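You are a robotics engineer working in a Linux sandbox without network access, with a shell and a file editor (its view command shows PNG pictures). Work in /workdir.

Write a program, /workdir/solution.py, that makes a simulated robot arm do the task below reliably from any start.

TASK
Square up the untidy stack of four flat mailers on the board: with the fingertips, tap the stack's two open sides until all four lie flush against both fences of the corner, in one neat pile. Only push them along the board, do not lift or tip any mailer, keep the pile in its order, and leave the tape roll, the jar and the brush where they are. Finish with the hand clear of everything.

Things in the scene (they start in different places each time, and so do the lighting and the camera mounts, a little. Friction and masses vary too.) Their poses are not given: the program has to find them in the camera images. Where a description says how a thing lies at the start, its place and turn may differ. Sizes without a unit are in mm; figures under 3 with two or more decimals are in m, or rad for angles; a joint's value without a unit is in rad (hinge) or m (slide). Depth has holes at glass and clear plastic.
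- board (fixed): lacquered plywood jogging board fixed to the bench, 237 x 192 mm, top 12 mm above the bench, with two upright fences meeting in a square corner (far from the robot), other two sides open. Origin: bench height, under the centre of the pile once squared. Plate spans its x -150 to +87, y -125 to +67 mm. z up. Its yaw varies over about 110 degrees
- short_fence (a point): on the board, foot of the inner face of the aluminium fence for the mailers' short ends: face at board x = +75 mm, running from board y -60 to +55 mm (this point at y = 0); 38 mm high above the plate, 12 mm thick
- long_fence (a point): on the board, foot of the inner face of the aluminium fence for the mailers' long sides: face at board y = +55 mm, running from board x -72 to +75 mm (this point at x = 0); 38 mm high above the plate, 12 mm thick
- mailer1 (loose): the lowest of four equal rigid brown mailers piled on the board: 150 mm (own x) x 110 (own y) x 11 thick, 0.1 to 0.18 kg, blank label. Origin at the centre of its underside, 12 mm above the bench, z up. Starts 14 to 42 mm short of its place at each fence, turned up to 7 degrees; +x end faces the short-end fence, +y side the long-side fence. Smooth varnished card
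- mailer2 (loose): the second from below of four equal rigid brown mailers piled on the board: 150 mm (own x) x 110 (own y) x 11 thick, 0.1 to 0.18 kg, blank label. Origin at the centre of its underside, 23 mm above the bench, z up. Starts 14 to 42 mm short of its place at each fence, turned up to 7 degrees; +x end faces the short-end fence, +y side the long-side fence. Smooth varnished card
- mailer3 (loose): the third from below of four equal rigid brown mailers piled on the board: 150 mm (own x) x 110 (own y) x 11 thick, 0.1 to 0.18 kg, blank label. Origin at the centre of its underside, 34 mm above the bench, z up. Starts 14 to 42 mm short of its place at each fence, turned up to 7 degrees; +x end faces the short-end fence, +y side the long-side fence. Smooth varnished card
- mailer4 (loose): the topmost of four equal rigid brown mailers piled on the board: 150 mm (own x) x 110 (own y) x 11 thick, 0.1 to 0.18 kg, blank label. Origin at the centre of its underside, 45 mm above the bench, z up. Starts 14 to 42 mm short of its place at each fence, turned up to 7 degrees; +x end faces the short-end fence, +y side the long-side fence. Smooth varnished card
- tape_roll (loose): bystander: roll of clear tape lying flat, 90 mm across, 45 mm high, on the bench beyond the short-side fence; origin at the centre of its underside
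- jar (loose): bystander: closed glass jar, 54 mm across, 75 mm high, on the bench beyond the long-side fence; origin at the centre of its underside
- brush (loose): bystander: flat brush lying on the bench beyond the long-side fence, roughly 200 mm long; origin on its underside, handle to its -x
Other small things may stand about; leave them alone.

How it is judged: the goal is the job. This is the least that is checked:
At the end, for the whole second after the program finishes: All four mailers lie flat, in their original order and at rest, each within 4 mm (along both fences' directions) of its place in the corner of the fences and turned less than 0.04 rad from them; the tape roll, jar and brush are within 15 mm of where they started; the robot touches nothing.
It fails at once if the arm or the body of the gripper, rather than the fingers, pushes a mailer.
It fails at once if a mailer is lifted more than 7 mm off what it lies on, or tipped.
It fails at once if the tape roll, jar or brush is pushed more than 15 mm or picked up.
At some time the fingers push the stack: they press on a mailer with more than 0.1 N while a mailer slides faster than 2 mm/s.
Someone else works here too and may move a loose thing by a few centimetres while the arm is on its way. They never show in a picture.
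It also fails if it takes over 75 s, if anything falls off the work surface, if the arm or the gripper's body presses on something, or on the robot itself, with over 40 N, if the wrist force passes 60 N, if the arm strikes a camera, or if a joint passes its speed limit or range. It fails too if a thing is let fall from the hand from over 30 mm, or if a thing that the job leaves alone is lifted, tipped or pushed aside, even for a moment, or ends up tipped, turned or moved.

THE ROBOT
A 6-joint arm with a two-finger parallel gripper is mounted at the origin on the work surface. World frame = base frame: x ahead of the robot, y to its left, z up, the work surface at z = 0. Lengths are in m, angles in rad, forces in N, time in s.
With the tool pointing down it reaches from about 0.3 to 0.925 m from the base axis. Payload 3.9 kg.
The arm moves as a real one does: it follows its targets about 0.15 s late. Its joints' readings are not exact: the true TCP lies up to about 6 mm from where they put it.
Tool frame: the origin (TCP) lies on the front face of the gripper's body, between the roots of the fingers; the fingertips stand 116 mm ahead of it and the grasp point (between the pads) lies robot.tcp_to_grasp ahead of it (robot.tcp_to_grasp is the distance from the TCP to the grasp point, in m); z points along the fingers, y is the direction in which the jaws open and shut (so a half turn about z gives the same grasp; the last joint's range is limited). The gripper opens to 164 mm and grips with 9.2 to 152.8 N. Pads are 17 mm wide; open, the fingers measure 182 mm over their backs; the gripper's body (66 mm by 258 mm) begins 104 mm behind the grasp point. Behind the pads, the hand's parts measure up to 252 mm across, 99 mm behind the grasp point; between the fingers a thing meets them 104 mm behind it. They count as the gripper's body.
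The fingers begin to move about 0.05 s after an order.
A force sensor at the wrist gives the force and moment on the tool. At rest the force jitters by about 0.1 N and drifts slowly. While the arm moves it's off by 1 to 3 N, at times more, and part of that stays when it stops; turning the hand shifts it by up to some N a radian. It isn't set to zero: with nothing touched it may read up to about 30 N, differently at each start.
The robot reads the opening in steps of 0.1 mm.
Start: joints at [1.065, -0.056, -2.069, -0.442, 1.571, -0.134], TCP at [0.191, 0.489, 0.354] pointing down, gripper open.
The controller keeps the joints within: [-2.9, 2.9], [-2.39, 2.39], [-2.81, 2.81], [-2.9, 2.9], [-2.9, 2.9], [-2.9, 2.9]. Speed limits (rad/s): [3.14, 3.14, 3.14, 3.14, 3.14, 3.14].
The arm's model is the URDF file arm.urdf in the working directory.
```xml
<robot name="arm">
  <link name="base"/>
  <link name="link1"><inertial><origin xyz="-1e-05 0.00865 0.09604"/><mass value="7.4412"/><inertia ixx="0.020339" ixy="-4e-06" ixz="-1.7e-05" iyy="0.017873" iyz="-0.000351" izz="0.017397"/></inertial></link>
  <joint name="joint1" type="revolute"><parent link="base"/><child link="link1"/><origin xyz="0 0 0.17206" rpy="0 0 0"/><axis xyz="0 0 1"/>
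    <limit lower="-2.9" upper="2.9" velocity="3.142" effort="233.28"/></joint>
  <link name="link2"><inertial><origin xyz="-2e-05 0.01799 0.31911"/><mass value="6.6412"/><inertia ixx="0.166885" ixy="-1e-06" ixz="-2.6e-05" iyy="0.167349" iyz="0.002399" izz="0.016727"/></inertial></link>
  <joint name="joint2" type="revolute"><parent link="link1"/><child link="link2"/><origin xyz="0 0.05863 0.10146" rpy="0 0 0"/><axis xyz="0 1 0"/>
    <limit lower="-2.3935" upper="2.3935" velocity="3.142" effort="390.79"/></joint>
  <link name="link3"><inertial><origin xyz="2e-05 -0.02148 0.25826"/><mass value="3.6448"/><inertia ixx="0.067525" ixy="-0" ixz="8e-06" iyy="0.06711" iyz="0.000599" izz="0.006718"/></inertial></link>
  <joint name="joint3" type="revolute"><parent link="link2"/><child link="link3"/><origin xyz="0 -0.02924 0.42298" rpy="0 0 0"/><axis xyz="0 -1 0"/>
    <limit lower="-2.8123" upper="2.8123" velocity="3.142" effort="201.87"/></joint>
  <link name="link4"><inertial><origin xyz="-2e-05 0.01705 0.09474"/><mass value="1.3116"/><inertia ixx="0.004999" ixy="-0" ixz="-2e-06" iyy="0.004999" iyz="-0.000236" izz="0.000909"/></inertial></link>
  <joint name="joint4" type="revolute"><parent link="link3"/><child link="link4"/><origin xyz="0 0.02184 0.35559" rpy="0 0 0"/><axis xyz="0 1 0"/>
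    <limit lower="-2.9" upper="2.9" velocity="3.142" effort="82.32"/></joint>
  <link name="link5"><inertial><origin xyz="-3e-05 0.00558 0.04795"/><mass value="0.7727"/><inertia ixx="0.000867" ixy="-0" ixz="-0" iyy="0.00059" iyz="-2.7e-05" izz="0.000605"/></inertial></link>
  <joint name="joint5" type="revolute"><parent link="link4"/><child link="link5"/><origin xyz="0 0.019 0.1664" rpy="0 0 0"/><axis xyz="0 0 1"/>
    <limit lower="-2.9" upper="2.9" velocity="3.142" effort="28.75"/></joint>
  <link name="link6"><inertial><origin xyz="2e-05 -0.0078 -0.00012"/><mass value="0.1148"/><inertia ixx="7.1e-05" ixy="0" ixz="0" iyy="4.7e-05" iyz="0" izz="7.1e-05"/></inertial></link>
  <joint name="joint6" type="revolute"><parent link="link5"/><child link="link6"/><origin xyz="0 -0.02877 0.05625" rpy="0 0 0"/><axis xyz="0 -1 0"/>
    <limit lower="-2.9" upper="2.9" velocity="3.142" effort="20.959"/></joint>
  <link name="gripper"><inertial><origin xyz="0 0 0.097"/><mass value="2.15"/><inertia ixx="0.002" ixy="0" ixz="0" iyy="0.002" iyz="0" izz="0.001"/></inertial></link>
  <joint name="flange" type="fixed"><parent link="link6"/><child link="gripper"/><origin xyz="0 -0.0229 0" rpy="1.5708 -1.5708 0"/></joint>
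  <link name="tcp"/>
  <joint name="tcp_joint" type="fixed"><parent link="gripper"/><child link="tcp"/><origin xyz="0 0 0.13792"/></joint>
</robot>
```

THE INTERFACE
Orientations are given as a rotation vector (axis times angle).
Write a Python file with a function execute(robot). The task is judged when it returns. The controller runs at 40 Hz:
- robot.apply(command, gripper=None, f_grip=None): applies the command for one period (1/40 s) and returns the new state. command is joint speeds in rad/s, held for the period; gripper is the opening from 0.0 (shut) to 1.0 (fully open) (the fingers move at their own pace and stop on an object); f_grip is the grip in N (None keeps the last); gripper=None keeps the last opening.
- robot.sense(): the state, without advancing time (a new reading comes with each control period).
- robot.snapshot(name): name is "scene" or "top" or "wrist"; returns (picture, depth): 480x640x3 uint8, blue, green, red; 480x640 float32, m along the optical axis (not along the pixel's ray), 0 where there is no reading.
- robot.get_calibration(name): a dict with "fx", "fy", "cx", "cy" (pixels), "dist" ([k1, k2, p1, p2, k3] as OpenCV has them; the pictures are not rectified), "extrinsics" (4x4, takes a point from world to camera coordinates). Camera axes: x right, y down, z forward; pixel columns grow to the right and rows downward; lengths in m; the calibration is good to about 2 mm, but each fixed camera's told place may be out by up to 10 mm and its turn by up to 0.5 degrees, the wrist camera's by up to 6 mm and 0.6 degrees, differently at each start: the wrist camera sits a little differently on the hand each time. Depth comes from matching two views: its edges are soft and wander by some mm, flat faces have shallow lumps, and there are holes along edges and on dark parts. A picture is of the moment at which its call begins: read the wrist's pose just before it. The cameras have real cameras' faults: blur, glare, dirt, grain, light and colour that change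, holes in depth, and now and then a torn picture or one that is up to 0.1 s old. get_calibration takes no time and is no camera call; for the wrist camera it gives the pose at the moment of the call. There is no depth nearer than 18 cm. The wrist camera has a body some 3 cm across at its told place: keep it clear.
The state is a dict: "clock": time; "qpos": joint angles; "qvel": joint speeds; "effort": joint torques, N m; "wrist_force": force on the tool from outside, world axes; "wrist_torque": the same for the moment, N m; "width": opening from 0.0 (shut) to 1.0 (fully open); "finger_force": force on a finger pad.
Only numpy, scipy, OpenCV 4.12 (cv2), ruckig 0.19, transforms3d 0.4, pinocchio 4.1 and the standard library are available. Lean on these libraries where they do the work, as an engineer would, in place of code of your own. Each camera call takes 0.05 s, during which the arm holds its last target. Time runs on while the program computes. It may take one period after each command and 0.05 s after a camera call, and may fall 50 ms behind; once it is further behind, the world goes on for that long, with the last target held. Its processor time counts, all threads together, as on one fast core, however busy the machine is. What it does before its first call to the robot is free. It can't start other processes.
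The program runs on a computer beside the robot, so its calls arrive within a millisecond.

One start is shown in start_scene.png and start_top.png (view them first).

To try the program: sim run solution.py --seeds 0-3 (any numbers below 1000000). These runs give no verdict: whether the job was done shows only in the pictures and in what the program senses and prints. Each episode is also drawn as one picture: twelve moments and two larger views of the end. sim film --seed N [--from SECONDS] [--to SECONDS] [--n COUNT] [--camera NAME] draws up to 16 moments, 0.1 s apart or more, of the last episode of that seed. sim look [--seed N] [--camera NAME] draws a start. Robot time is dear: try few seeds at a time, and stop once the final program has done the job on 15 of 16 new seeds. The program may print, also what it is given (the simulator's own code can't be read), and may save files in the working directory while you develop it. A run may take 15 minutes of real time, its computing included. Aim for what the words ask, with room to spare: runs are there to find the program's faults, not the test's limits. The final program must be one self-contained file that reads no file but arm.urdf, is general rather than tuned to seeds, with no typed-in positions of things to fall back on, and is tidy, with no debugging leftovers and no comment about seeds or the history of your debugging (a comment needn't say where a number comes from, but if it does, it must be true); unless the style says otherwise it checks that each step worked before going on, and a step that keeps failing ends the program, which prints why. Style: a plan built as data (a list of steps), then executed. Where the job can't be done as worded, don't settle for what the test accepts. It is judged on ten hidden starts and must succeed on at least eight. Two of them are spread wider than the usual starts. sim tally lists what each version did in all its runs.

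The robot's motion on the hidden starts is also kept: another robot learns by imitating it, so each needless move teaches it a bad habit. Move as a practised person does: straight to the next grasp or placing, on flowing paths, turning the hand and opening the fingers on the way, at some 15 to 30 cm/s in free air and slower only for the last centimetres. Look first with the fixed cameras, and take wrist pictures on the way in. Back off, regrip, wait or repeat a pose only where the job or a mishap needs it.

View /workdir/start_scene.png

View /workdir/start_top.png

```bash
cd /workdir; ls -la; sim --help; sim run --help; cat arm.urdf | head -50; nproc; which python python3
```

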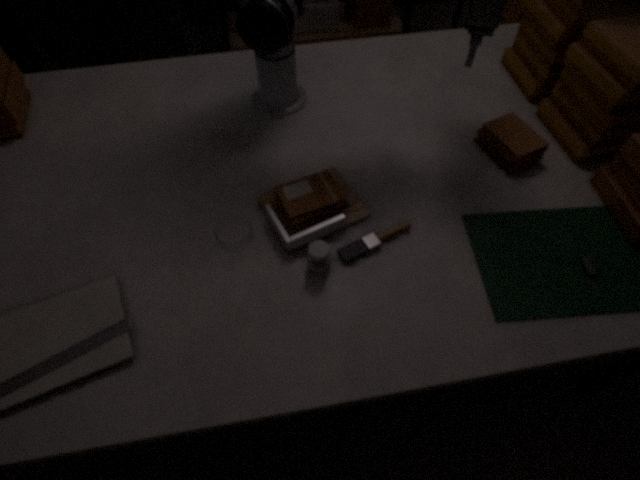

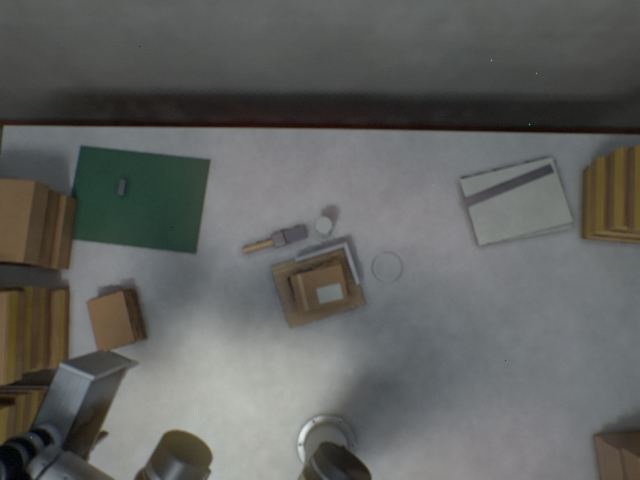

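```text
total 748
drwxr-xr-x  3 agent agent   4096 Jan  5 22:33 .
drwxr-xr-x 23 root  root    4096 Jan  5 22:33 ..
-rw-r--r--  1 agent agent   3058 Jan  1  1970 arm.urdf
drwxr-xr-x  2 agent agent   4096 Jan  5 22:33 pics
-rw-r--r--  1 agent agent 415910 Jan  1  1970 start_scene.png
-rw-r--r--  1 agent agent 331594 Jan  1  1970 start_top.png
usage: sim [-h] {run,look,film,tally} ...

positional arguments:
  {run,look,film,tally}

options:
  -h, --help            show this help message and exit
usage: sim run [-h] [--seeds SEEDS] [--film] program

positional arguments:
  program

options:
  -h, --help     show this help message and exit
  --seeds SEEDS
  --film
<robot name="arm">
  <link name="base"/>
  <link name="link1"><inertial><origin xyz="-1e-05 0.00865 0.09604"/><mass value="7.4412"/><inertia ixx="0.020339" ixy="-4e-06" ixz="-1.7e-05" iyy="0.017873" iyz="-0.000351" izz="0.017397"/></inertial></link>
  <joint name="joint1" type="revolute"><parent link="base"/><child link="link1"/><origin xyz="0 0 0.17206" rpy="0 0 0"/><axis xyz="0 0 1"/>
    <limit lower="-2.9" upper="2.9" velocity="3.142" effort="233.28"/></joint>
  <link name="link2"><inertial><origin xyz="-2e-05 0.01799 0.31911"/><mass value="6.6412"/><inertia ixx="0.166885" ixy="-1e-06" ixz="-2.6e-05" iyy="0.167349" iyz="0.002399" izz="0.016727"/></inertial></link>
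  <joint name="joint2" type="revolute"><parent link="link1"/><child link="link2"/><origin xyz="0 0.05863 0.10146" rpy="0 0 0"/><axis xyz="0 1 0"/>
    <limit lower="-2.3935" upper="2.3935" velocity="3.142" effort="390.79"/></joint>
  <link name="link3"><inertial><origin xyz="2e-05 -0.02148 0.25826"/><mass value="3.6448"/><inertia ixx="0.067525" ixy="-0" ixz="8e-06" iyy="0.06711" iyz="0.000599" izz="0.006718"/></inertial></link>
  <joint name="joint3" type="revolute"><parent link="link2"/><child link="link3"/><origin xyz="0 -0.02924 0.42298" rpy="0 0 0"/><axis xyz="0 -1 0"/>
    <limit lower="-2.8123" upper="2.8123" velocity="3.142" effort="201.87"/></joint>
  <link name="link4"><inertial><origin xyz="-2e-05 0.01705 0.09474"/><mass value="1.3116"/><inertia ixx="0.004999" ixy="-0" ixz="-2e-06" iyy="0.004999" iyz="-0.000236" izz="0.000909"/></inertial></link>
  <joint name="joint4" type="revolute"><parent link="link3"/><child link="link4"/><origin xyz="0 0.02184 0.35559" rpy="0 0 0"/><axis xyz="0 1 0"/>
    <limit lower="-2.9" upper="2.9" velocity="3.142" effort="82.32"/></joint>
  <link name="link5"><inertial><origin xyz="-3e-05 0.00558 0.04795"/><mass value="0.7727"/><inertia ixx="0.000867" ixy="-0" ixz="-0" iyy="0.00059" iyz="-2.7e-05" izz="0.000605"/></inertial></link>
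  <joint name="joint5" type="revolute"><parent link="link4"/><child link="link5"/><origin xyz="0 0.019 0.1664" rpy="0 0 0"/><axis xyz="0 0 1"/>
    <limit lower="-2.9" upper="2.9" velocity="3.142" effort="28.75"/></joint>
  <link name="link6"><inertial><origin xyz="2e-05 -0.0078 -0.00012"/><mass value="0.1148"/><inertia ixx="7.1e-05" ixy="0" ixz="0" iyy="4.7e-05" iyz="0" izz="7.1e-05"/></inertial></link>
  <joint name="joint6" type="revolute"><parent link="link5"/><child link="link6"/><origin xyz="0 -0.02877 0.05625" rpy="0 0 0"/><axis xyz="0 -1 0"/>
    <limit lower="-2.9" upper="2.9" velocity="3.142" effort="20.959"/></joint>
  <link name="gripper"><inertial><origin xyz="0 0 0.097"/><mass value="2.15"/><inertia ixx="0.002" ixy="0" ixz="0" iyy="0.002" iyz="0" izz="0.001"/></inertial></link>
  <joint name="flange" type="fixed"><parent link="link6"/><child link="gripper"/><origin xyz="0 -0.0229 0" rpy="1.5708 -1.5708 0"/></joint>
  <link name="tcp"/>
  <joint name="tcp_joint" type="fixed"><parent link="gripper"/><child link="tcp"/><origin xyz="0 0 0.13792"/></joint>
</robot>4
/bin/python
/bin/python3
```

```bash
cd /workdir; sim look --help; sim film --help; for s in 1 2 3; do sim look --seed $s --camera top; done; sim look --seed 1 --camera wrist; ls pics
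mkdir -p dev; cat > dev/grab.py <<'E'
import numpy as np, pickle, time, os
def execute(robot):
    d={}
    print(robot.tcp_to_grasp, robot.sense(), [a for a in dir(robot) if not a.startswith('_')])
    for n in ['top','scene','wrist']:
        d[n]=[robot.snapshot(n) for _ in range(3)]; d[n+'_cal']=robot.get_calibration(n); print(n,d[n+'_cal'])
    k=0
    while os.path.exists(f'grab{k}.pkl'): k+=1
    pickle.dump(d,open(f'grab{k}.pkl','wb')); print('saved',k)
E
sim run dev/grab.py --seeds 0-3; ls
```

```text
usage: sim look [-h] [--seed SEED] [--camera CAMERA]

options:
  -h, --help       show this help message and exit
  --seed SEED
  --camera CAMERA
usage: sim film [-h] [--seed SEED] [--from START] [--to STOP] [--n N]
                [--camera CAMERA]

options:
  -h, --help       show this help message and exit
  --seed SEED
  --from START
  --to STOP
  --n N
  --camera CAMERA
picture: /workdir/pics/look_1.png
picture: /workdir/pics/look_2.png
picture: /workdir/pics/look_3.png
picture: /workdir/pics/look_4.png
look_1.png
look_2.png
look_3.png
look_4.png
seed 0: ran (1.75 s)
  peaks (forces smoothed over 0.04 s; joint_speed as a share of its limit): {'wrist_N': 0.05, 'joint_speed': 0.0}
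  printed:
    0.1042 {'clock': 0.0, 'qpos': array([ 1.06479533, -0.05598211, -2.06953528, -0.44137609,  1.57080064,
           -0.13421214]), 'qvel': array([ 1.51047341e-03, -8.36003344e-04, -3.00781535e-03, -1.52154968e-03,
           -2.44159137e-03, -5.54905702e-06]), 'effort': array([ 8.98631832e-03, -2.66349751e+01,  2.96236120e+01, -7.83091215e+00,
           -8.42573101e-03,  4.43622424e-03]), 'wrist_force': array([  3.35642086,   6.49580372, -10.88332633]), 'wrist_torque': array([ 0.15699888, -0.19817626, -0.06844318]), 'finger_force': 0.0, 'width': 0.9998780933804704} ['Unreachable', 'apply', 'get_calibration', 'sense', 'snapshot', 'tcp_to_grasp']
    top {'fx': 391.46, 'fy': 391.02, 'cx': 321.97, 'cy': 241.88, 'dist': array([-0.05175,  0.06278,  0.00049,  0.00097, -0.02126]), 'extrinsics': array([[-0.0101816 , -0.9999468 ,  0.00165546,  0.01661709],
           [-0.99379663,  0.0099356 , -0.11076795,  0.60920206],
           [ 0.11074561, -0.00277298, -0.99384492,  1.13320602],
           [ 0.        ,  0.        ,  0.        ,  1.        ]])}
    scene {'fx': 429.8, 'fy': 429.6, 'cx': 320.5, 'cy': 239.9, 'dist': array([-0.028 ,  0.0185,  0.    ,  0.    ,  0.    ]), 'extrinsics': array([[ 0.15529031,  0.9878442 ,  0.00698266, -0.11765459],
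           [ 0.83098128, -0.12680253, -0.54165601, -0.45616685],
           [-0.53418633,  0.08991639, -0.84057124,  1.35214483],
           [ 0.        ,  0.        ,  0.        ,  1.        ]])}
    wrist {'fx': 393.1, 'fy': 392.61, 'cx': 321.73, 'cy': 241.0, 'dist': array([-5.357e-02,  5.939e-02, -7.800e-04, -1.000e-05, -2.017e-02]), 'extrinsics': array([[ 9.31775874e-01, -3.63033844e-01, -3.85800405e-04,
             2.12448393e-02],
           [-3.55743204e-01, -9.13274331e-01,  1.98435804e-01,
             4.87727318e-01],
           [-7.23912544e-02, -1.84760449e-01, -9.80113811e-01,
             5.78702000e-01],
           [ 0.00000000e+00,  0.00000000e+00,  0.00000000e+00,
             1.00000000e+00]])}
    saved 3
seed 1: ran (1.75 s)
  peaks (forces smoothed over 0.04 s; joint_speed as a share of its limit): {'wrist_N': 0.05, 'joint_speed': 0.0}
  printed:
    0.1042 {'clock': 0.0, 'qpos': array([ 1.06480098, -0.05597692, -2.06954317, -0.44138173,  1.57080224,
           -0.13419717]), 'qvel': array([-0.00051572,  0.00059232, -0.00257566, -0.00042404,  0.00319668,
            0.00255105]), 'effort': array([ 1.14247813e-02, -2.66497205e+01,  2.96291775e+01, -7.82924222e+00,
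            4.00013342e-03,  1.04097915e-02]), 'wrist_force': array([ 0.97969958, -6.16072396, -2.80555177]), 'wrist_torque': array([-0.05463206,  0.03254598, -0.07046449]), 'finger_force': 0.0, 'width': 0.9998780933804704} ['Unreachable', 'apply', 'get_calibration', 'sense', 'snapshot', 'tcp_to_grasp']
    top {'fx': 391.46, 'fy': 391.02, 'cx': 321.97, 'cy': 241.88, 'dist': array([-0.05175,  0.06278,  0.00049,  0.00097, -0.02126]), 'extrinsics': array([[-0.01991548, -0.99978481, -0.00580596,  0.04193118],
           [-0.9925275 ,  0.02046948, -0.12029197,  0.59943561],
           [ 0.12038493,  0.00336691, -0.99272158,  1.14756876],
           [ 0.        ,  0.        ,  0.        ,  1.        ]])}
    scene {'fx': 429.8, 'fy': 429.6, 'cx': 320.5, 'cy': 239.9, 'dist': array([-0.028 ,  0.0185,  0.    ,  0.    ,  0.    ]), 'extrinsics': array([[ 0.20588597,  0.97853943,  0.00845868, -0.15696887],
           [ 0.81186922, -0.16597977, -0.55974913, -0.45179338],
           [-0.54633262,  0.12211183, -0.82861895,  1.32710923],
           [ 0.        ,  0.        ,  0.        ,  1.        ]])}
    wrist {'fx': 393.1, 'fy': 392.61, 'cx': 321.73, 'cy': 241.0, 'dist': array([-5.357e-02,  5.939e-02, -7.800e-04, -1.000e-05, -2.017e-02]), 'extrinsics': array([[ 9.31775874e-01, -3.63033844e-01, -3.85800405e-04,
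             2.12507429e-02],
           [-3.55743204e-01, -9.13274331e-01,  1.98435804e-01,
             4.87728104e-01],
           [-7.23912544e-02, -1.84760449e-01, -9.80113811e-01,
             5.78701394e-01],
           [ 0.00000000e+00,  0.00000000e+00,  0.00000000e+00,
             1.00000000e+00]])}
    saved 2
seed 2: ran (1.75 s)
  peaks (forces smoothed over 0.04 s; joint_speed as a share of its limit): {'wrist_N': 0.05, 'joint_speed': 0.0}
  printed:
    0.1042 {'clock': 0.0, 'qpos': array([ 1.0648086 , -0.05597673, -2.06953953, -0.44137662,  1.57079608,
           -0.13419263]), 'qvel': array([-0.00088111, -0.00123705,  0.00178967,  0.00075508,  0.00177694,
           -0.00216003]), 'effort': array([ 9.02671400e-03, -2.66596325e+01,  2.96231726e+01, -7.83113632e+00,
           -7.40540085e-03, -8.16164927e-03]), 'wrist_force': array([-0.25055072, -2.37385931, -9.33128299]), 'wrist_torque': array([ 0.08310298,  0.1275573 , -0.03271461]), 'finger_force': 0.0, 'width': 0.9998780933804704} ['Unreachable', 'apply', 'get_calibration', 'sense', 'snapshot', 'tcp_to_grasp']
    top {'fx': 391.46, 'fy': 391.02, 'cx': 321.97, 'cy': 241.88, 'dist': array([-0.05175,  0.06278,  0.00049,  0.00097, -0.02126]), 'extrinsics': array([[ 0.01388241, -0.99958023,  0.02542935,  0.00319498],
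           [-0.99297649, -0.01677016, -0.11711723,  0.61298357],
           [ 0.11749452, -0.02362488, -0.99279248,  1.1579819 ],
           [ 0.        ,  0.        ,  0.        ,  1.        ]])}
    scene {'fx': 429.8, 'fy': 429.6, 'cx': 320.5, 'cy': 239.9, 'dist': array([-0.028 ,  0.0185,  0.    ,  0.    ,  0.    ]), 'extrinsics': array([[ 0.1407845 ,  0.99001008, -0.00773119, -0.10014129],
           [ 0.82947968, -0.12221229, -0.5450024 , -0.4749397 ],
           [-0.54050271,  0.07031503, -0.83839884,  1.3498718 ],
           [ 0.        ,  0.        ,  0.        ,  1.        ]])}
    wrist {'fx': 393.1, 'fy': 392.61, 'cx': 321.73, 'cy': 241.0, 'dist': array([-5.357e-02,  5.939e-02, -7.800e-04, -1.000e-05, -2.017e-02]), 'extrinsics': array([[ 9.31775874e-01, -3.63033844e-01, -3.85800405e-04,
             2.12548312e-02],
           [-3.55743204e-01, -9.13274331e-01,  1.98435804e-01,
             4.87725958e-01],
           [-7.23912544e-02, -1.84760449e-01, -9.80113811e-01,
             5.78701282e-01],
           [ 0.00000000e+00,  0.00000000e+00,  0.00000000e+00,
             1.00000000e+00]])}
    saved 1
seed 3: ran (1.75 s)
  peaks (forces smoothed over 0.04 s; joint_speed as a share of its limit): {'wrist_N': 0.05, 'joint_speed': 0.0}
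  printed:
    0.1042 {'clock': 0.0, 'qpos': array([ 1.06480311, -0.05597775, -2.06954519, -0.44137727,  1.57080986,
           -0.13420015]), 'qvel': array([-0.00136364,  0.00153979,  0.00024707,  0.00133833, -0.0005773 ,
           -0.00147195]), 'effort': array([-3.84760648e-04, -2.66762856e+01,  2.96206393e+01, -7.81852083e+00,
           -2.09912769e-03, -1.67424101e-03]), 'wrist_force': array([ 3.05635225, -0.02732487,  0.25605686]), 'wrist_torque': array([-0.00915405, -0.0383959 , -0.01344627]), 'finger_force': 0.0, 'width': 0.9998780933804704} ['Unreachable', 'apply', 'get_calibration', 'sense', 'snapshot', 'tcp_to_grasp']
    top {'fx': 391.46, 'fy': 391.02, 'cx': 321.97, 'cy': 241.88, 'dist': array([-0.05175,  0.06278,  0.00049,  0.00097, -0.02126]), 'extrinsics': array([[ 0.0235007 , -0.99970635, -0.00591006,  0.02009174],
           [-0.9960605 , -0.02290856, -0.08566605,  0.58842024],
           [ 0.0855055 ,  0.00789999, -0.99630638,  1.17522638],
           [ 0.        ,  0.        ,  0.        ,  1.        ]])}
    scene {'fx': 429.8, 'fy': 429.6, 'cx': 320.5, 'cy': 239.9, 'dist': array([-0.028 ,  0.0185,  0.    ,  0.    ,  0.    ]), 'extrinsics': array([[ 0.15813531,  0.98740155, -0.00560434, -0.10759595],
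           [ 0.827909  , -0.13568092, -0.54420343, -0.47613048],
           [-0.53810771,  0.08141789, -0.83893457,  1.35099064],
           [ 0.        ,  0.        ,  0.        ,  1.        ]])}
    wrist {'fx': 393.1, 'fy': 392.61, 'cx': 321.73, 'cy': 241.0, 'dist': array([-5.357e-02,  5.939e-02, -7.800e-04, -1.000e-05, -2.017e-02]), 'extrinsics': array([[ 9.31775874e-01, -3.63033844e-01, -3.85800405e-04,
             2.12475102e-02],
           [-3.55743204e-01, -9.13274331e-01,  1.98435804e-01,
             4.87728511e-01],
           [-7.23912544e-02, -1.84760449e-01, -9.80113811e-01,
             5.78701632e-01],
           [ 0.00000000e+00,  0.00000000e+00,  0.00000000e+00,
             1.00000000e+00]])}
    saved 0
4 run
arm.urdf
dev
grab0.pkl
grab1.pkl
grab2.pkl
grab3.pkl
pics
start_scene.png
start_top.png
```

```bash
cd /workdir; for k in 0 1 2 3; do mv grab$k.pkl dev/s$((3-k)).pkl; done
cat > dev/v.py <<'E'
import numpy as np, cv2, pickle
def cloud(dep,cal):
    K=np.array([[cal['fx'],0,cal['cx']],[0,cal['fy'],cal['cy']],[0,0,1]])
    u,v=np.meshgrid(np.arange(640.),np.arange(480.))
    r=cv2.undistortPoints(np.stack([u,v],-1).reshape(-1,1,2),K,cal['dist']).reshape(480,640,2)
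    P=np.concatenate([r,np.ones((480,640,1))],-1)*dep[...,None]
    T=np.linalg.inv(cal['extrinsics']); return P@T[:3,:3].T+T[:3,3]
if __name__=='__main__':
  rows=[]
  for s in range(4):
    d=pickle.load(open(f'dev/s{s}.pkl','rb')); row=[]
    for n,(a,b) in (('top',(190,230)),('scene',(120,220))):
        im,dep=d[n][0]; P=cloud(dep,d[n+'_cal'])
        h=cv2.applyColorMap(np.clip((P[...,2]+.015)/.085*255,0,255).astype('u1'),cv2.COLORMAP_TURBO); h[dep==0]=0
        row+=[cv2.resize(x[a:a+160,b:b+200],None,fx=2,fy=2,interpolation=cv2.INTER_NEAREST) for x in (im,h)]
    rows.append(np.hstack(row))
  cv2.imwrite('pics/a.png',np.vstack(rows))
E
python dev/v.py
```

View /workdir/pics/a.png

View /workdir/pics/look_4.png

View /workdir/pics/look_1.png

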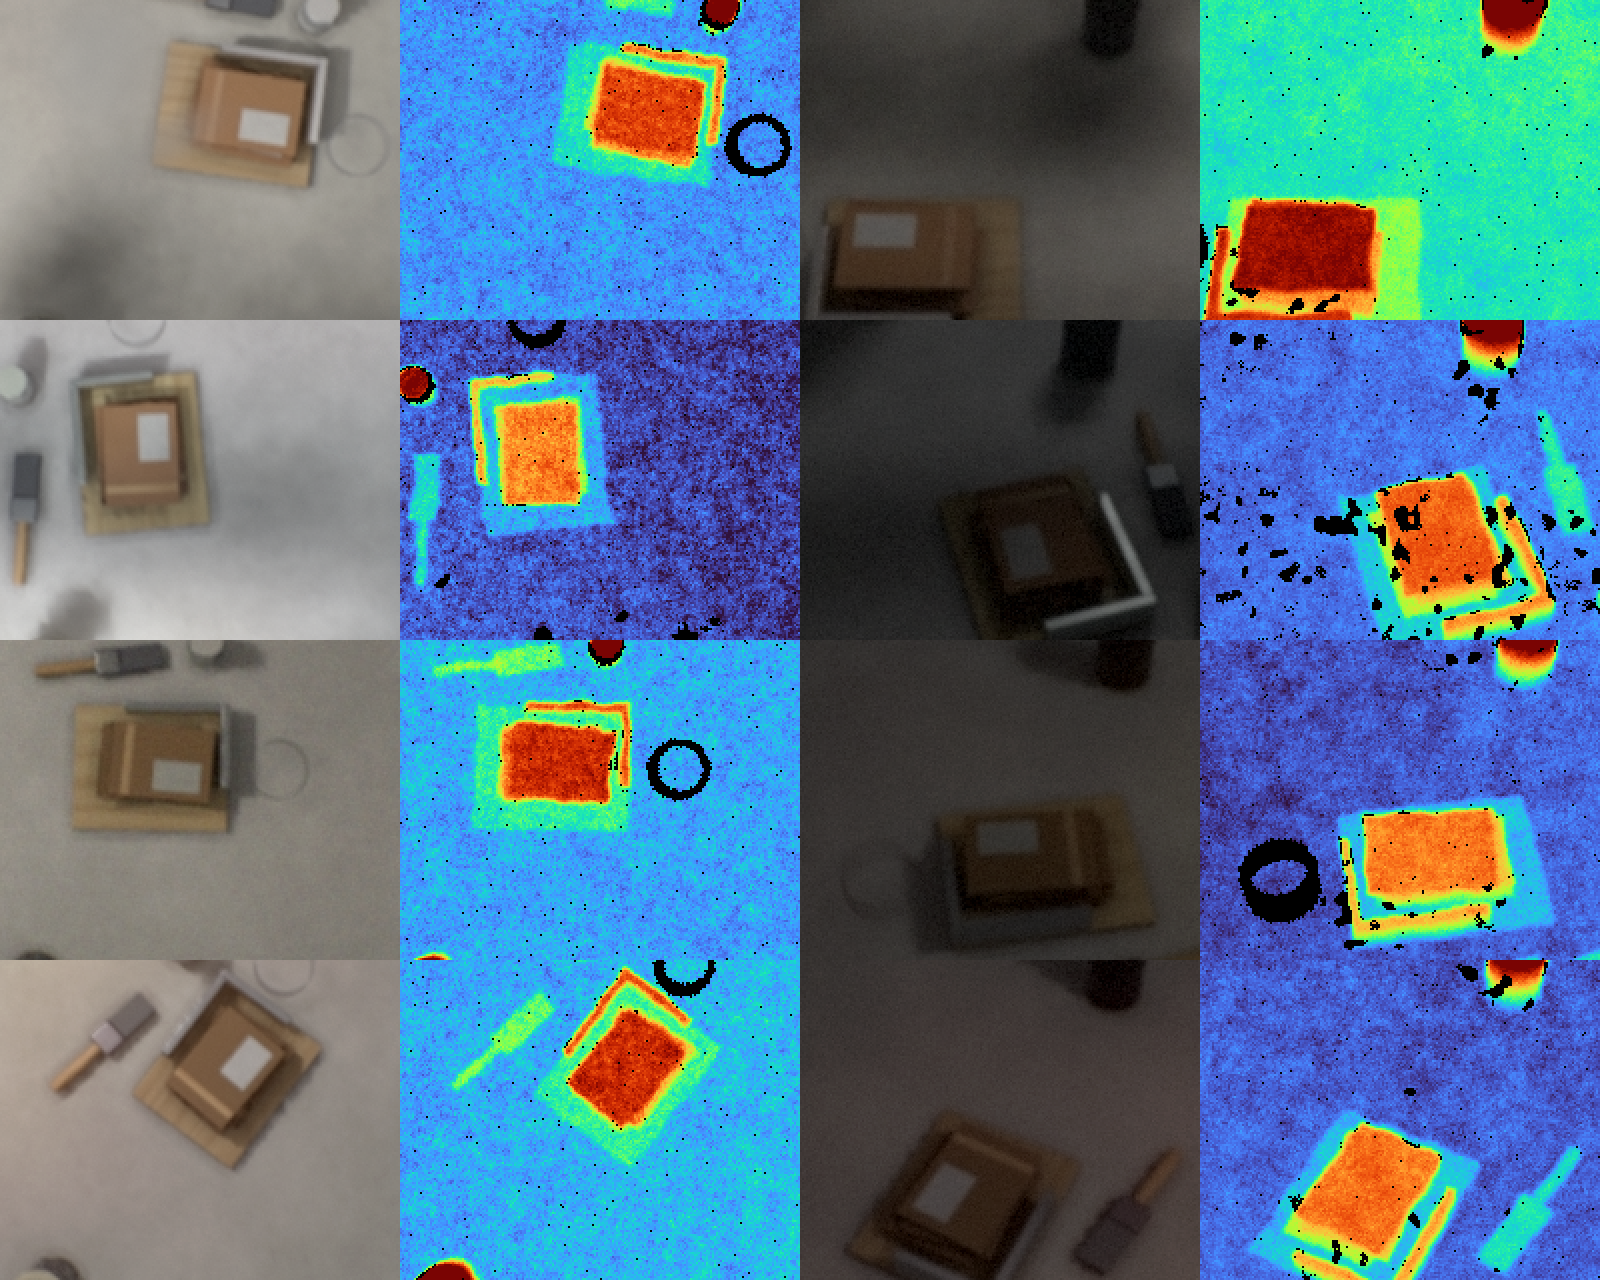

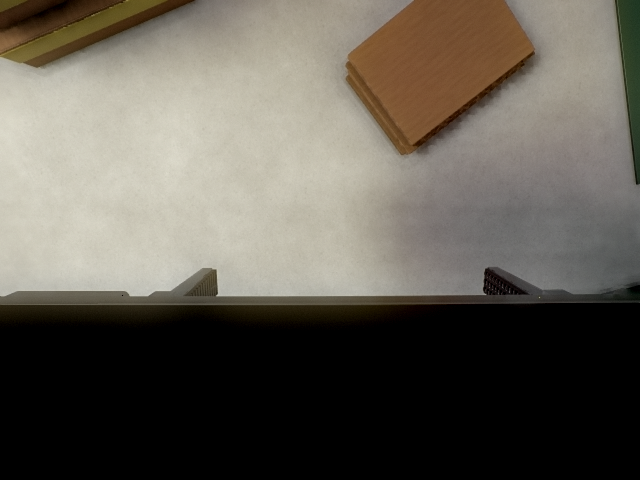

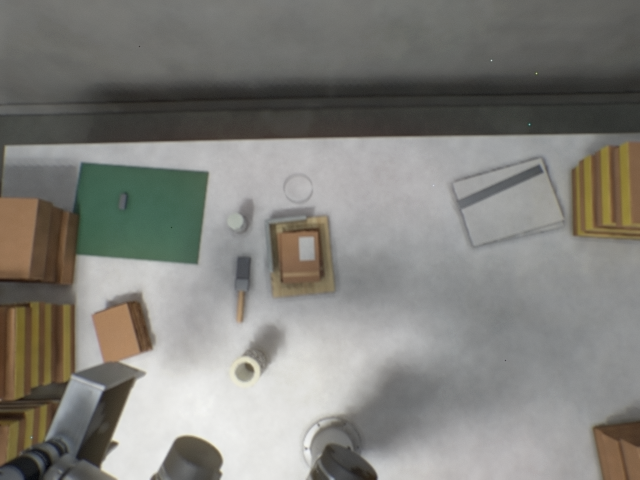

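```bash
cd /workdir; cat > dev/w.py <<'E'
import numpy as np, cv2, pickle, pinocchio as pin
from v import cloud
np.set_printoptions(precision=4,suppress=True,linewidth=200)
m=pin.buildModelFromUrdf('arm.urdf'); D=m.createData()
q=np.array([ 1.0648, -0.05598, -2.06954, -0.44138,  1.5708,-0.1342]); pin.framesForwardKinematics(m,D,q); T=D.oMf[m.getFrameId('tcp')].homogeneous
print(T)
rows=[]
for s in range(4):
    d=pickle.load(open(f'dev/s{s}.pkl','rb')); c=dict(d['wrist_cal']); 
    im,dep=d['wrist'][0]
    W=cloud(dep,c); print('bench',np.median(W[150:250,50:300,2]))
    c['extrinsics']=c['extrinsics']@T
    if s==0: print(np.linalg.inv(c['extrinsics']))
    for im,dep in d['wrist']:
      P=cloud(dep,c)
      for sg in(-1,1):
        k=(dep>0)&(P[...,2]<.15)&(P[...,1]*sg>0); print(s,k.sum(),*np.percentile(P[k],[2,50,98],axis=0).T)
    h=cv2.applyColorMap(np.clip((P[...,2]-.05)/.085*255,0,255).astype('u1'),cv2.COLORMAP_TURBO); h[dep==0]=0
    rows.append(np.hstack([cv2.resize(x[255:305,b:b+70],None,fx=5,fy=5,interpolation=0) for x in (im,h) for b in (160,470)]))
cv2.imwrite('pics/a.png',np.vstack(rows))
E
python dev/w.py
cat > dev/show.py <<'E'
import numpy as np, pickle
def execute(robot):
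    q=robot.sense()['qpos'].copy(); out=[]
    for g in ([0,-0.1,-1.3,-0.37,1.571,0],[0,-0.3,-1.3,0.571,1.571,0]):
        pass
E
python - <<'E'
import numpy as np, pinocchio as pin
np.set_printoptions(precision=3,suppress=True)
m=pin.buildModelFromUrdf('/workdir/arm.urdf'); D=m.createData()
for q in ([0,-.056,-2.069,-.442,1.571,0],[0,-.9,-1.7,.771,0,0],[0,-.9,-1.7,.771,0,1.571]):
    pin.framesForwardKinematics(m,D,np.array(q)); print(D.oMf[m.getFrameId('tcp')].homogeneous)
E
```

View /workdir/pics/a.png

```text
[[ 0.3633  0.9317 -0.0007  0.1906]
 [ 0.9317 -0.3633 -0.0012  0.4889]
 [-0.0014 -0.0002 -1.      0.3536]
 [ 0.      0.      0.      1.    ]]
bench -0.0016094377293347784
[[ 0.0003 -0.9804 -0.1971  0.068 ]
 [ 1.      0.0003 -0.0001 -0.0212]
 [ 0.0002 -0.1971  0.9804 -0.1169]
 [ 0.      0.      0.      1.    ]]
0 902 [-0.0097  0.0031  0.0041] [-0.0907 -0.0822 -0.0796] [0.0632 0.088  0.1187]
0 1119 [-0.0088  0.0023  0.005 ] [0.0831 0.0847 0.1018] [0.0651 0.0918 0.1225]
0 909 [-0.0094  0.0032  0.0043] [-0.0907 -0.082  -0.0796] [0.0637 0.0875 0.1143]
0 1095 [-0.0087  0.0023  0.0051] [0.0831 0.0847 0.0961] [0.0645 0.0914 0.1139]
0 891 [-0.0088  0.0033  0.0041] [-0.0906 -0.0821 -0.0795] [0.0631 0.0869 0.1113]
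0 1110 [-0.009   0.0024  0.005 ] [0.0831 0.0847 0.0978] [0.0648 0.0913 0.1153]
bench -0.0032568618617674905
1 863 [-0.0084  0.0044  0.0054] [-0.096  -0.0875 -0.0851] [0.0662 0.0893 0.1229]
1 935 [-0.0075  0.0039  0.0059] [0.0775 0.0793 0.0937] [0.0673 0.0936 0.1136]
1 850 [-0.0086  0.0042  0.0055] [-0.0957 -0.0874 -0.0851] [0.066  0.0892 0.1158]
1 990 [-0.0076  0.0035  0.0059] [0.0776 0.0792 0.0932] [0.0683 0.0926 0.1153]
1 862 [-0.0086  0.0043  0.0054] [-0.096  -0.0876 -0.0851] [0.066  0.0895 0.1196]
1 958 [-0.0076  0.0034  0.0057] [0.0777 0.0793 0.0937] [0.0678 0.0928 0.1168]
bench -0.004529626911235846
2 924 [-0.0098  0.0033  0.0078] [-0.0904 -0.0822 -0.0797] [0.0563 0.0883 0.1219]
2 1156 [-0.0106  0.0011  0.0037] [0.0822 0.0839 0.1007] [0.0633 0.0898 0.1182]
2 934 [-0.0108  0.0033  0.0084] [-0.0907 -0.0823 -0.08  ] [0.0559 0.0887 0.128 ]
2 1153 [-0.0106  0.0013  0.0036] [0.0819 0.084  0.0989] [0.0627 0.0893 0.1165]
2 918 [-0.0098  0.0034  0.0078] [-0.0912 -0.0822 -0.0795] [0.0564 0.0874 0.1258]
2 1167 [-0.0107  0.0009  0.0037] [0.0823 0.084  0.1023] [0.0621 0.0911 0.1186]
bench 0.00013814960649163877
3 731 [-0.0045  0.0067  0.0079] [-0.0919 -0.0844 -0.0815] [0.0666 0.0897 0.1195]
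3 862 [-0.0044  0.0064  0.0082] [0.0812 0.083  0.0998] [0.0684 0.0917 0.1138]
3 724 [-0.0045  0.0071  0.0079] [-0.092  -0.0843 -0.0813] [0.0661 0.0884 0.1238]
3 847 [-0.0044  0.0063  0.0082] [0.0813 0.0829 0.099 ] [0.0685 0.0925 0.1133]
3 732 [-0.0049  0.0071  0.008 ] [-0.092  -0.0844 -0.0816] [0.0665 0.0899 0.1207]
3 837 [-0.0039  0.0066  0.0083] [0.0811 0.0829 0.0953] [0.0683 0.0916 0.1121]
[[ 1.    -0.    -0.     0.52 ]
 [-0.    -1.     0.     0.07 ]
 [-0.    -0.    -1.     0.354]
 [ 0.     0.     0.     1.   ]]
[[ 1.     0.    -0.     0.146]
 [ 0.    -0.    -1.    -0.119]
 [-0.     1.    -0.     0.784]
 [ 0.     0.     0.     1.   ]]
[[-0.    -1.     0.     0.146]
 [ 0.    -0.    -1.    -0.119]
 [ 1.    -0.     0.     0.784]
 [ 0.     0.     0.     1.   ]]
```

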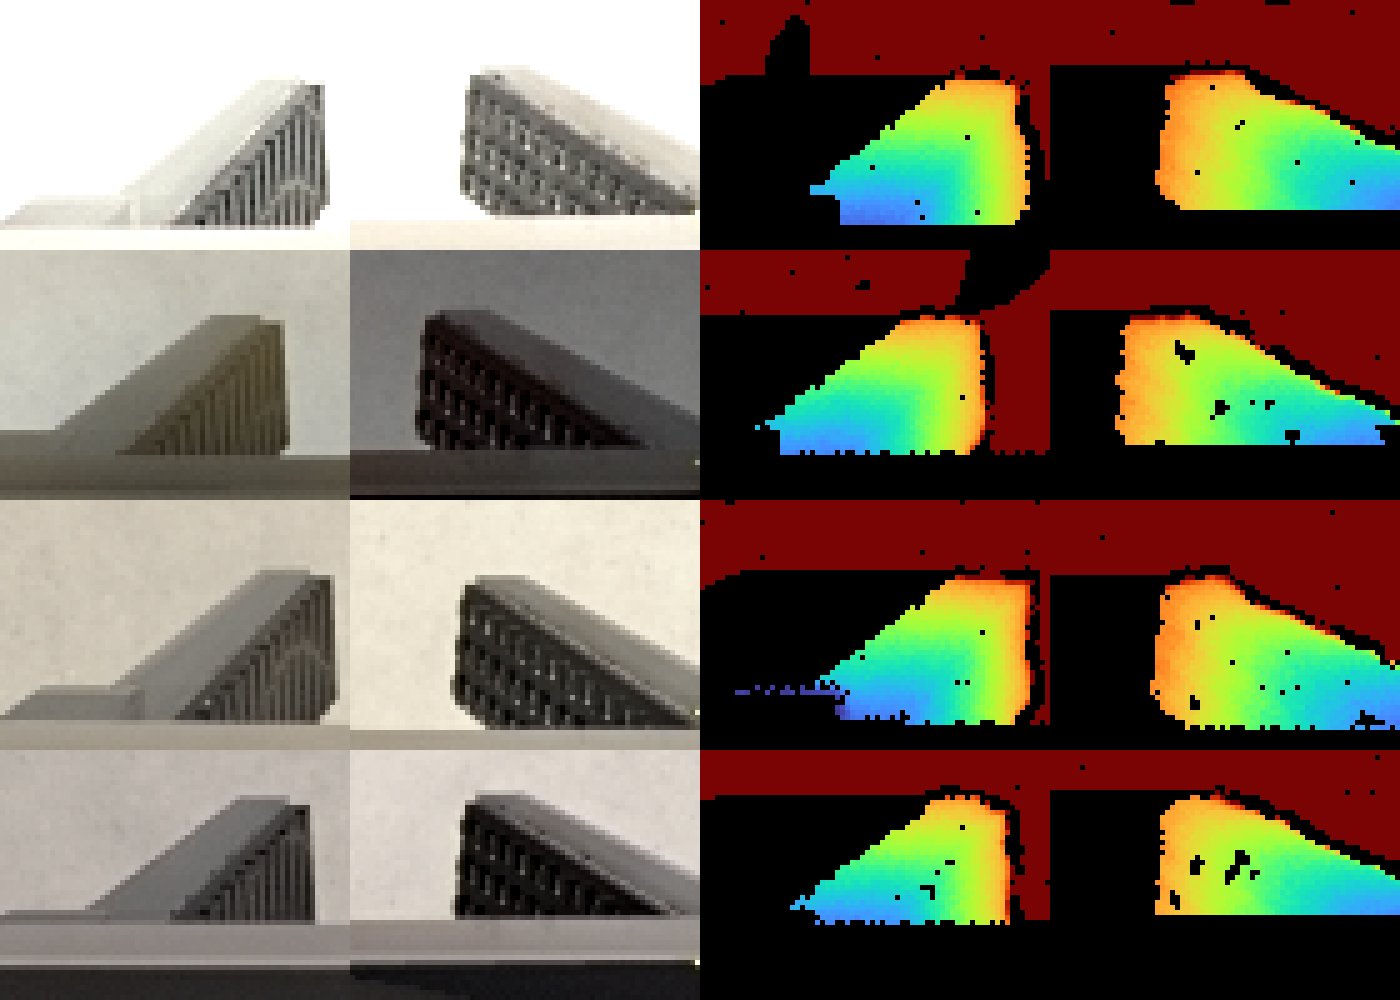

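```bash
cd /workdir; cat > dev/w2.py <<'E'
exec(open('dev/w.py').read().split('rows=[]')[0])
img=np.full((1000,1500,3),255,'u1')
for s in range(4):
    d=pickle.load(open(f'dev/s{s}.pkl','rb')); c=dict(d['wrist_cal']); c['extrinsics']=c['extrinsics']@T
    for im,dep in d['wrist']:
      P=cloud(dep,c); P=P[(dep>0)&(P[...,2]<.135)]*1000
      for x,y,z in P:
        col=(255,0,0) if y<0 else (0,0,255)
        cv2.circle(img,(int((z-50)*8),int(125+250*s-x*8)),1,col,-1)
        cv2.circle(img,(750+int((z-50)*8),int(125+250*s-(abs(y)-88)*8)),1,col,-1)
    for o in (0,750): cv2.line(img,(o+66*8,0),(o+66*8,1000),(0,0,0)); cv2.line(img,(0,125+250*s),(1500,125+250*s),(0,0,0))
cv2.imwrite('pics/a.png',img)
E
python dev/w2.py >/dev/null
```

View /workdir/pics/a.png

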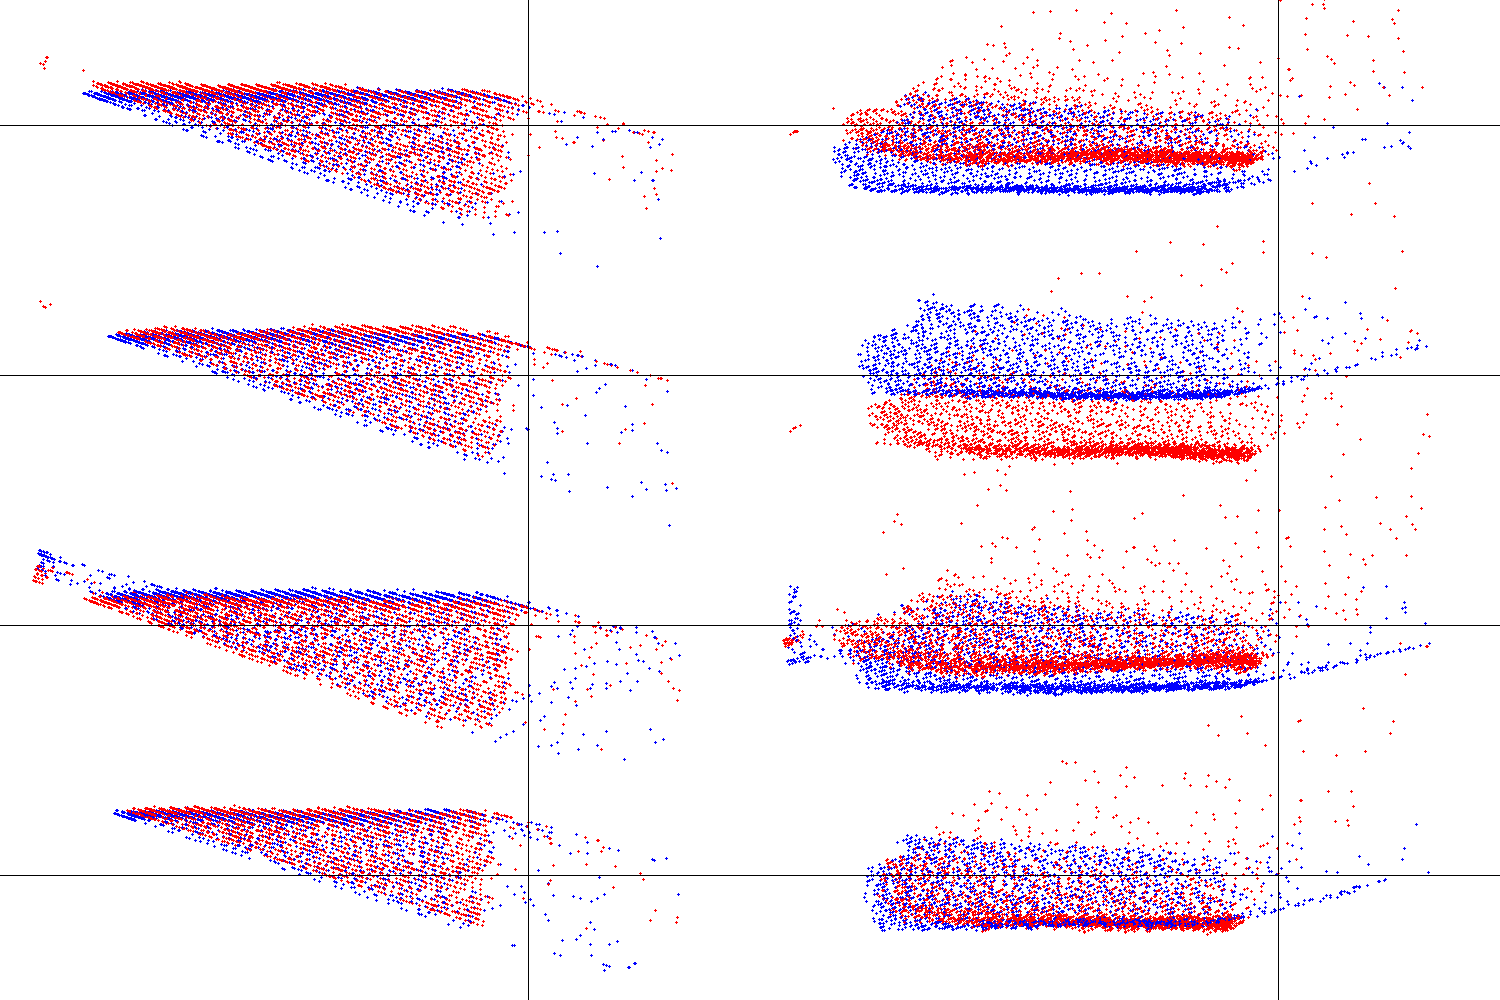

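```bash
cd /workdir; cat > dev/core.py <<'E'
import cv2
import numpy as np
import pinocchio as pin
from ruckig import InputParameter, OutputParameter, Result, Ruckig, Synchronization
from scipy.optimize import least_squares
from scipy.special import expit
DT=1/40
PLATE=(-0.150,0.087,-0.125,0.067); SHORT_FENCE=(0.075,0.087,-0.060,0.067); LONG_FENCE=(-0.072,0.087,0.055,0.067)
PLATE_TOP=0.012; FENCE_HEIGHT=0.038; PILE_HEIGHT=0.044
FINGER_LENGTH=0.116
def rot(a):
    return np.array([[np.cos(a),-np.sin(a)],[np.sin(a),np.cos(a)]])
def inset(xy,r):
    x,y=xy[...,0],xy[...,1]
    return np.minimum(np.minimum(x-r[0],r[1]-x),np.minimum(y-r[2],r[3]-y))
def board_relief(xy,blur,swell=0.):
    f=np.maximum(inset(xy,SHORT_FENCE),inset(xy,LONG_FENCE))
    return PLATE_TOP*expit((inset(xy,PLATE)+swell)/blur)+FENCE_HEIGHT*expit((f+swell)/blur)
class Camera:
    def __init__(s,robot,name,stride):
        s.robot,s.name,s.stride=robot,name,stride
        c=robot.get_calibration(name)
        K=np.array([[c['fx'],0,c['cx']],[0,c['fy'],c['cy']],[0,0,1]])
        px=np.stack(np.meshgrid(np.arange(0.,640,stride),np.arange(0.,480,stride)),-1)
        r=cv2.undistortPoints(px.reshape(-1,1,2),K,np.asarray(c['dist'])).reshape(-1,2)
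        s.rays=np.column_stack([r,np.ones(len(r))])
    def cloud(s):
        T=np.linalg.inv(s.robot.get_calibration(s.name)['extrinsics'])
        d=s.robot.snapshot(s.name)[1][::s.stride,::s.stride].ravel()
        k=d>0
        return (s.rays[k]*d[k,None])@T[:3,:3].T+T[:3,3]
def fit_plane(P,gates):
    A=np.column_stack([P[:,:2],np.ones(len(P))]); c=np.array([0,0,np.median(P[:,2])])
    for g in gates:
        k=abs(A@c-P[:,2])<g; c=np.linalg.lstsq(A[k],P[k,2],rcond=None)[0]
    return c
def above(P,c): return P[:,2]-P[:,:2]@c[:2]-c[2]
def search(P):
    cell=0.006; lo=np.array([0.1,-0.7]); n=(150,234)
    ij=np.floor((P[:,:2]-lo)/cell).astype(int)
    k=(ij>=0).all(1)&(ij<n).all(1)&(P[:,2]>-0.04); P,ij=P[k],ij[k]
    pl=fit_plane(P[abs(P[:,2])<0.03][::10],(0.012,0.006,0.004)); h=above(P,pl)
    idx=np.ravel_multi_index(ij.T,n); cnt=np.bincount(idx,minlength=n[0]*n[1])
    H=(np.bincount(idx,np.clip(h,0,0.07),n[0]*n[1])/np.maximum(cnt,1)).reshape(n).astype('f4')
    half=35; g=np.stack(np.meshgrid(*[np.arange(-half,half+1)*cell]*2,indexing='ij'),-1)
    best=(np.inf,)
    for yaw in np.radians(np.arange(-180,180,6)):
        xy=g@rot(yaw)
        t=board_relief(xy,0.002)+PILE_HEIGHT*expit(inset(xy+0.028,(-.075,.075,-.055,.055))/0.005)
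        m=(inset(xy,PLATE)>-0.012).astype('f4')
        c=cv2.matchTemplate(H,t.astype('f4'),cv2.TM_SQDIFF,mask=m)/m.sum()
        v,_,(j,i),_=cv2.minMaxLoc(c)
        if v<best[0]: best=(v,np.array([*(lo+(np.array([i,j])+half+.5)*cell),yaw]))
    return np.sqrt(best[0]),best[1],P,h
def refine(P,h,pose,blurs):
    p=np.append(pose,0)
    for blur in blurs:
        xy=(P[:,:2]-p[:2])@rot(p[2])
        k=(inset(xy,PLATE)>-0.008-3*blur)&(inset(xy,(-0.138,0.078,-0.115,0.058))<0)
        Q,hh=P[k,:2],h[k]
        r=least_squares(lambda p:board_relief((Q-p[:2])@rot(p[2]),blur,p[3])-hh,p,loss='soft_l1',f_scale=0.004,x_scale=[1,1,10,1],max_nfev=10,ftol=1e-3)
        p=r.x
    return p,np.mean(abs(r.fun)),k.sum()
class Arm:
    def __init__(s,robot):
        s.robot=robot; s.model=pin.buildModelFromUrdf('arm.urdf'); s.data=s.model.createData(); s.frame=s.model.getFrameId('tcp')
        s.state=robot.sense(); s.q=s.state['qpos'].copy()
        s.otg=Ruckig(4,DT); s.inp=InputParameter(4); s.out=OutputParameter(4)
        s.inp.current_position=s.tips(); s.inp.synchronization=Synchronization.Phase
        s.inp.max_acceleration=[.8,.8,.8,4]; s.inp.max_jerk=[6,6,6,30]; s.opening=None
    def tcp(s,q):
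        pin.framesForwardKinematics(s.model,s.data,q); return s.data.oMf[s.frame].copy()
    def tips(s):
        T=s.tcp(s.state['qpos']); return np.append(T.act(np.array([0,0,FINGER_LENGTH])),np.arctan2(T.rotation[1,0],T.rotation[0,0]))
    def ik(s,pose,q):
        G=pin.SE3(pin.rpy.rpyToMatrix(np.pi,0,pose[3]),np.array(pose[:3])+[0,0,FINGER_LENGTH])
        for _ in range(3):
            e=pin.log6(s.tcp(q).actInv(G)).vector
            q=q+np.linalg.solve(pin.computeFrameJacobian(s.model,s.data,q,s.frame),e)
        return q
    def move(s,goal,speed,stop=None):
        s.inp.target_position=goal; s.inp.max_velocity=[speed]*3+[1.5]
        while True:
            r=s.otg.update(s.inp,s.out); s.out.pass_to_input(s.inp)
            q=s.ik(s.out.new_position,s.q); s.state=s.robot.apply((q-s.q)/DT,s.opening); s.q=q
            if stop and stop():
                s.inp.current_velocity=[0]*4; s.inp.current_acceleration=[0]*4; return True
            if r==Result.Finished: return False
    def hold(s,t):
        for _ in range(round(t/DT)): s.state=s.robot.apply(np.zeros(6))
E
cat > dev/t1.py <<'E'
from core import *
import pickle,time
class R:
    def __init__(s,d): s.d=d; s.i=0
    def get_calibration(s,n): return s.d[n+'_cal']
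    def snapshot(s,n): s.i+=1; return s.d[n][s.i-1]
cv2.setNumThreads(1)
for s in range(4):
    t=time.process_time();c=Camera(R(pickle.load(open(f'dev/s{s}.pkl','rb'))),'top',1)
    for i in range(3):
        e,p,P,h=search(c.cloud()); t1=time.process_time(); print(s,round(e,4),p.round(4),refine(P,h,p,(.004,.002)),t1-t,time.process_time()-t1); t=time.process_time()
E
OMP_NUM_THREADS=1 python dev/t1.py
```

```text
0 0.0092 [ 0.625  -0.109  -1.6755] (array([ 6.23658392e-01, -1.08627072e-01, -1.72337085e+00,  1.22529299e-03]), np.float64(0.0031785354749358503), np.int64(1924)) 0.19785074599999997 0.012265569000000087
0 0.0086 [ 0.625  -0.109  -1.6755] (array([ 0.62433025, -0.10886752, -1.71326878,  0.00212656]), np.float64(0.003159398194742491), np.int64(1929)) 0.156733581 0.011271645999999969
0 0.0089 [ 0.619  -0.109  -1.6755] (array([ 6.22993840e-01, -1.08676916e-01, -1.71641536e+00,  1.47067719e-03]), np.float64(0.0031422359871926845), np.int64(1911)) 0.15637790099999993 0.011600107000000026
1 0.0078 [0.589  0.131  0.1047] (array([0.59248191, 0.13183036, 0.07952213, 0.00190472]), np.float64(0.003019323208034229), np.int64(1890)) 0.18583741799999987 0.009777733000000177
1 0.0082 [0.589  0.131  0.1047] (array([0.59291651, 0.13271525, 0.08109613, 0.0017323 ]), np.float64(0.0032076850723680066), np.int64(1877)) 0.15194482100000006 0.011074715999999984
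1 0.0082 [0.589  0.131  0.1047] (array([0.59284151, 0.13198861, 0.08166156, 0.00141769]), np.float64(0.00304164992441536), np.int64(1878)) 0.1557002489999999 0.010093693000000181
2 0.0074 [ 0.613   0.029  -1.5708] (array([ 6.10025406e-01,  3.10447269e-02, -1.55998350e+00,  1.25993915e-03]), np.float64(0.0028496852185231716), np.int64(1944)) 0.1804248869999998 0.010562394000000142
2 0.0074 [ 0.613   0.029  -1.5708] (array([ 6.10122801e-01,  3.10959557e-02, -1.56142927e+00,  1.43698705e-03]), np.float64(0.0030431747611532048), np.int64(1927)) 0.15268572199999997 0.00960035200000009
2 0.0075 [ 0.613   0.029  -1.5708] (array([ 6.09903205e-01,  3.06331233e-02, -1.56528793e+00,  1.13146571e-03]), np.float64(0.0031377226257686807), np.int64(1955)) 0.15107182800000007 0.010472075000000025
3 0.0071 [ 0.625  -0.025  -0.6283] (array([ 0.62657685, -0.02836027, -0.62339491,  0.00146003]), np.float64(0.003096498188176681), np.int64(1913)) 0.17222783799999997 0.010744625000000063
3 0.007 [ 0.625  -0.025  -0.6283] (array([ 0.62634168, -0.02792818, -0.62000598,  0.00115209]), np.float64(0.003428371574595042), np.int64(1912)) 0.14999301600000026 0.009843402000000001
3 0.0069 [ 0.625  -0.025  -0.6283] (array([ 0.62652911, -0.02850666, -0.62436461,  0.00121702]), np.float64(0.0031538089956919366), np.int64(1896)) 0.15104604900000007 0.010548893999999809
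```

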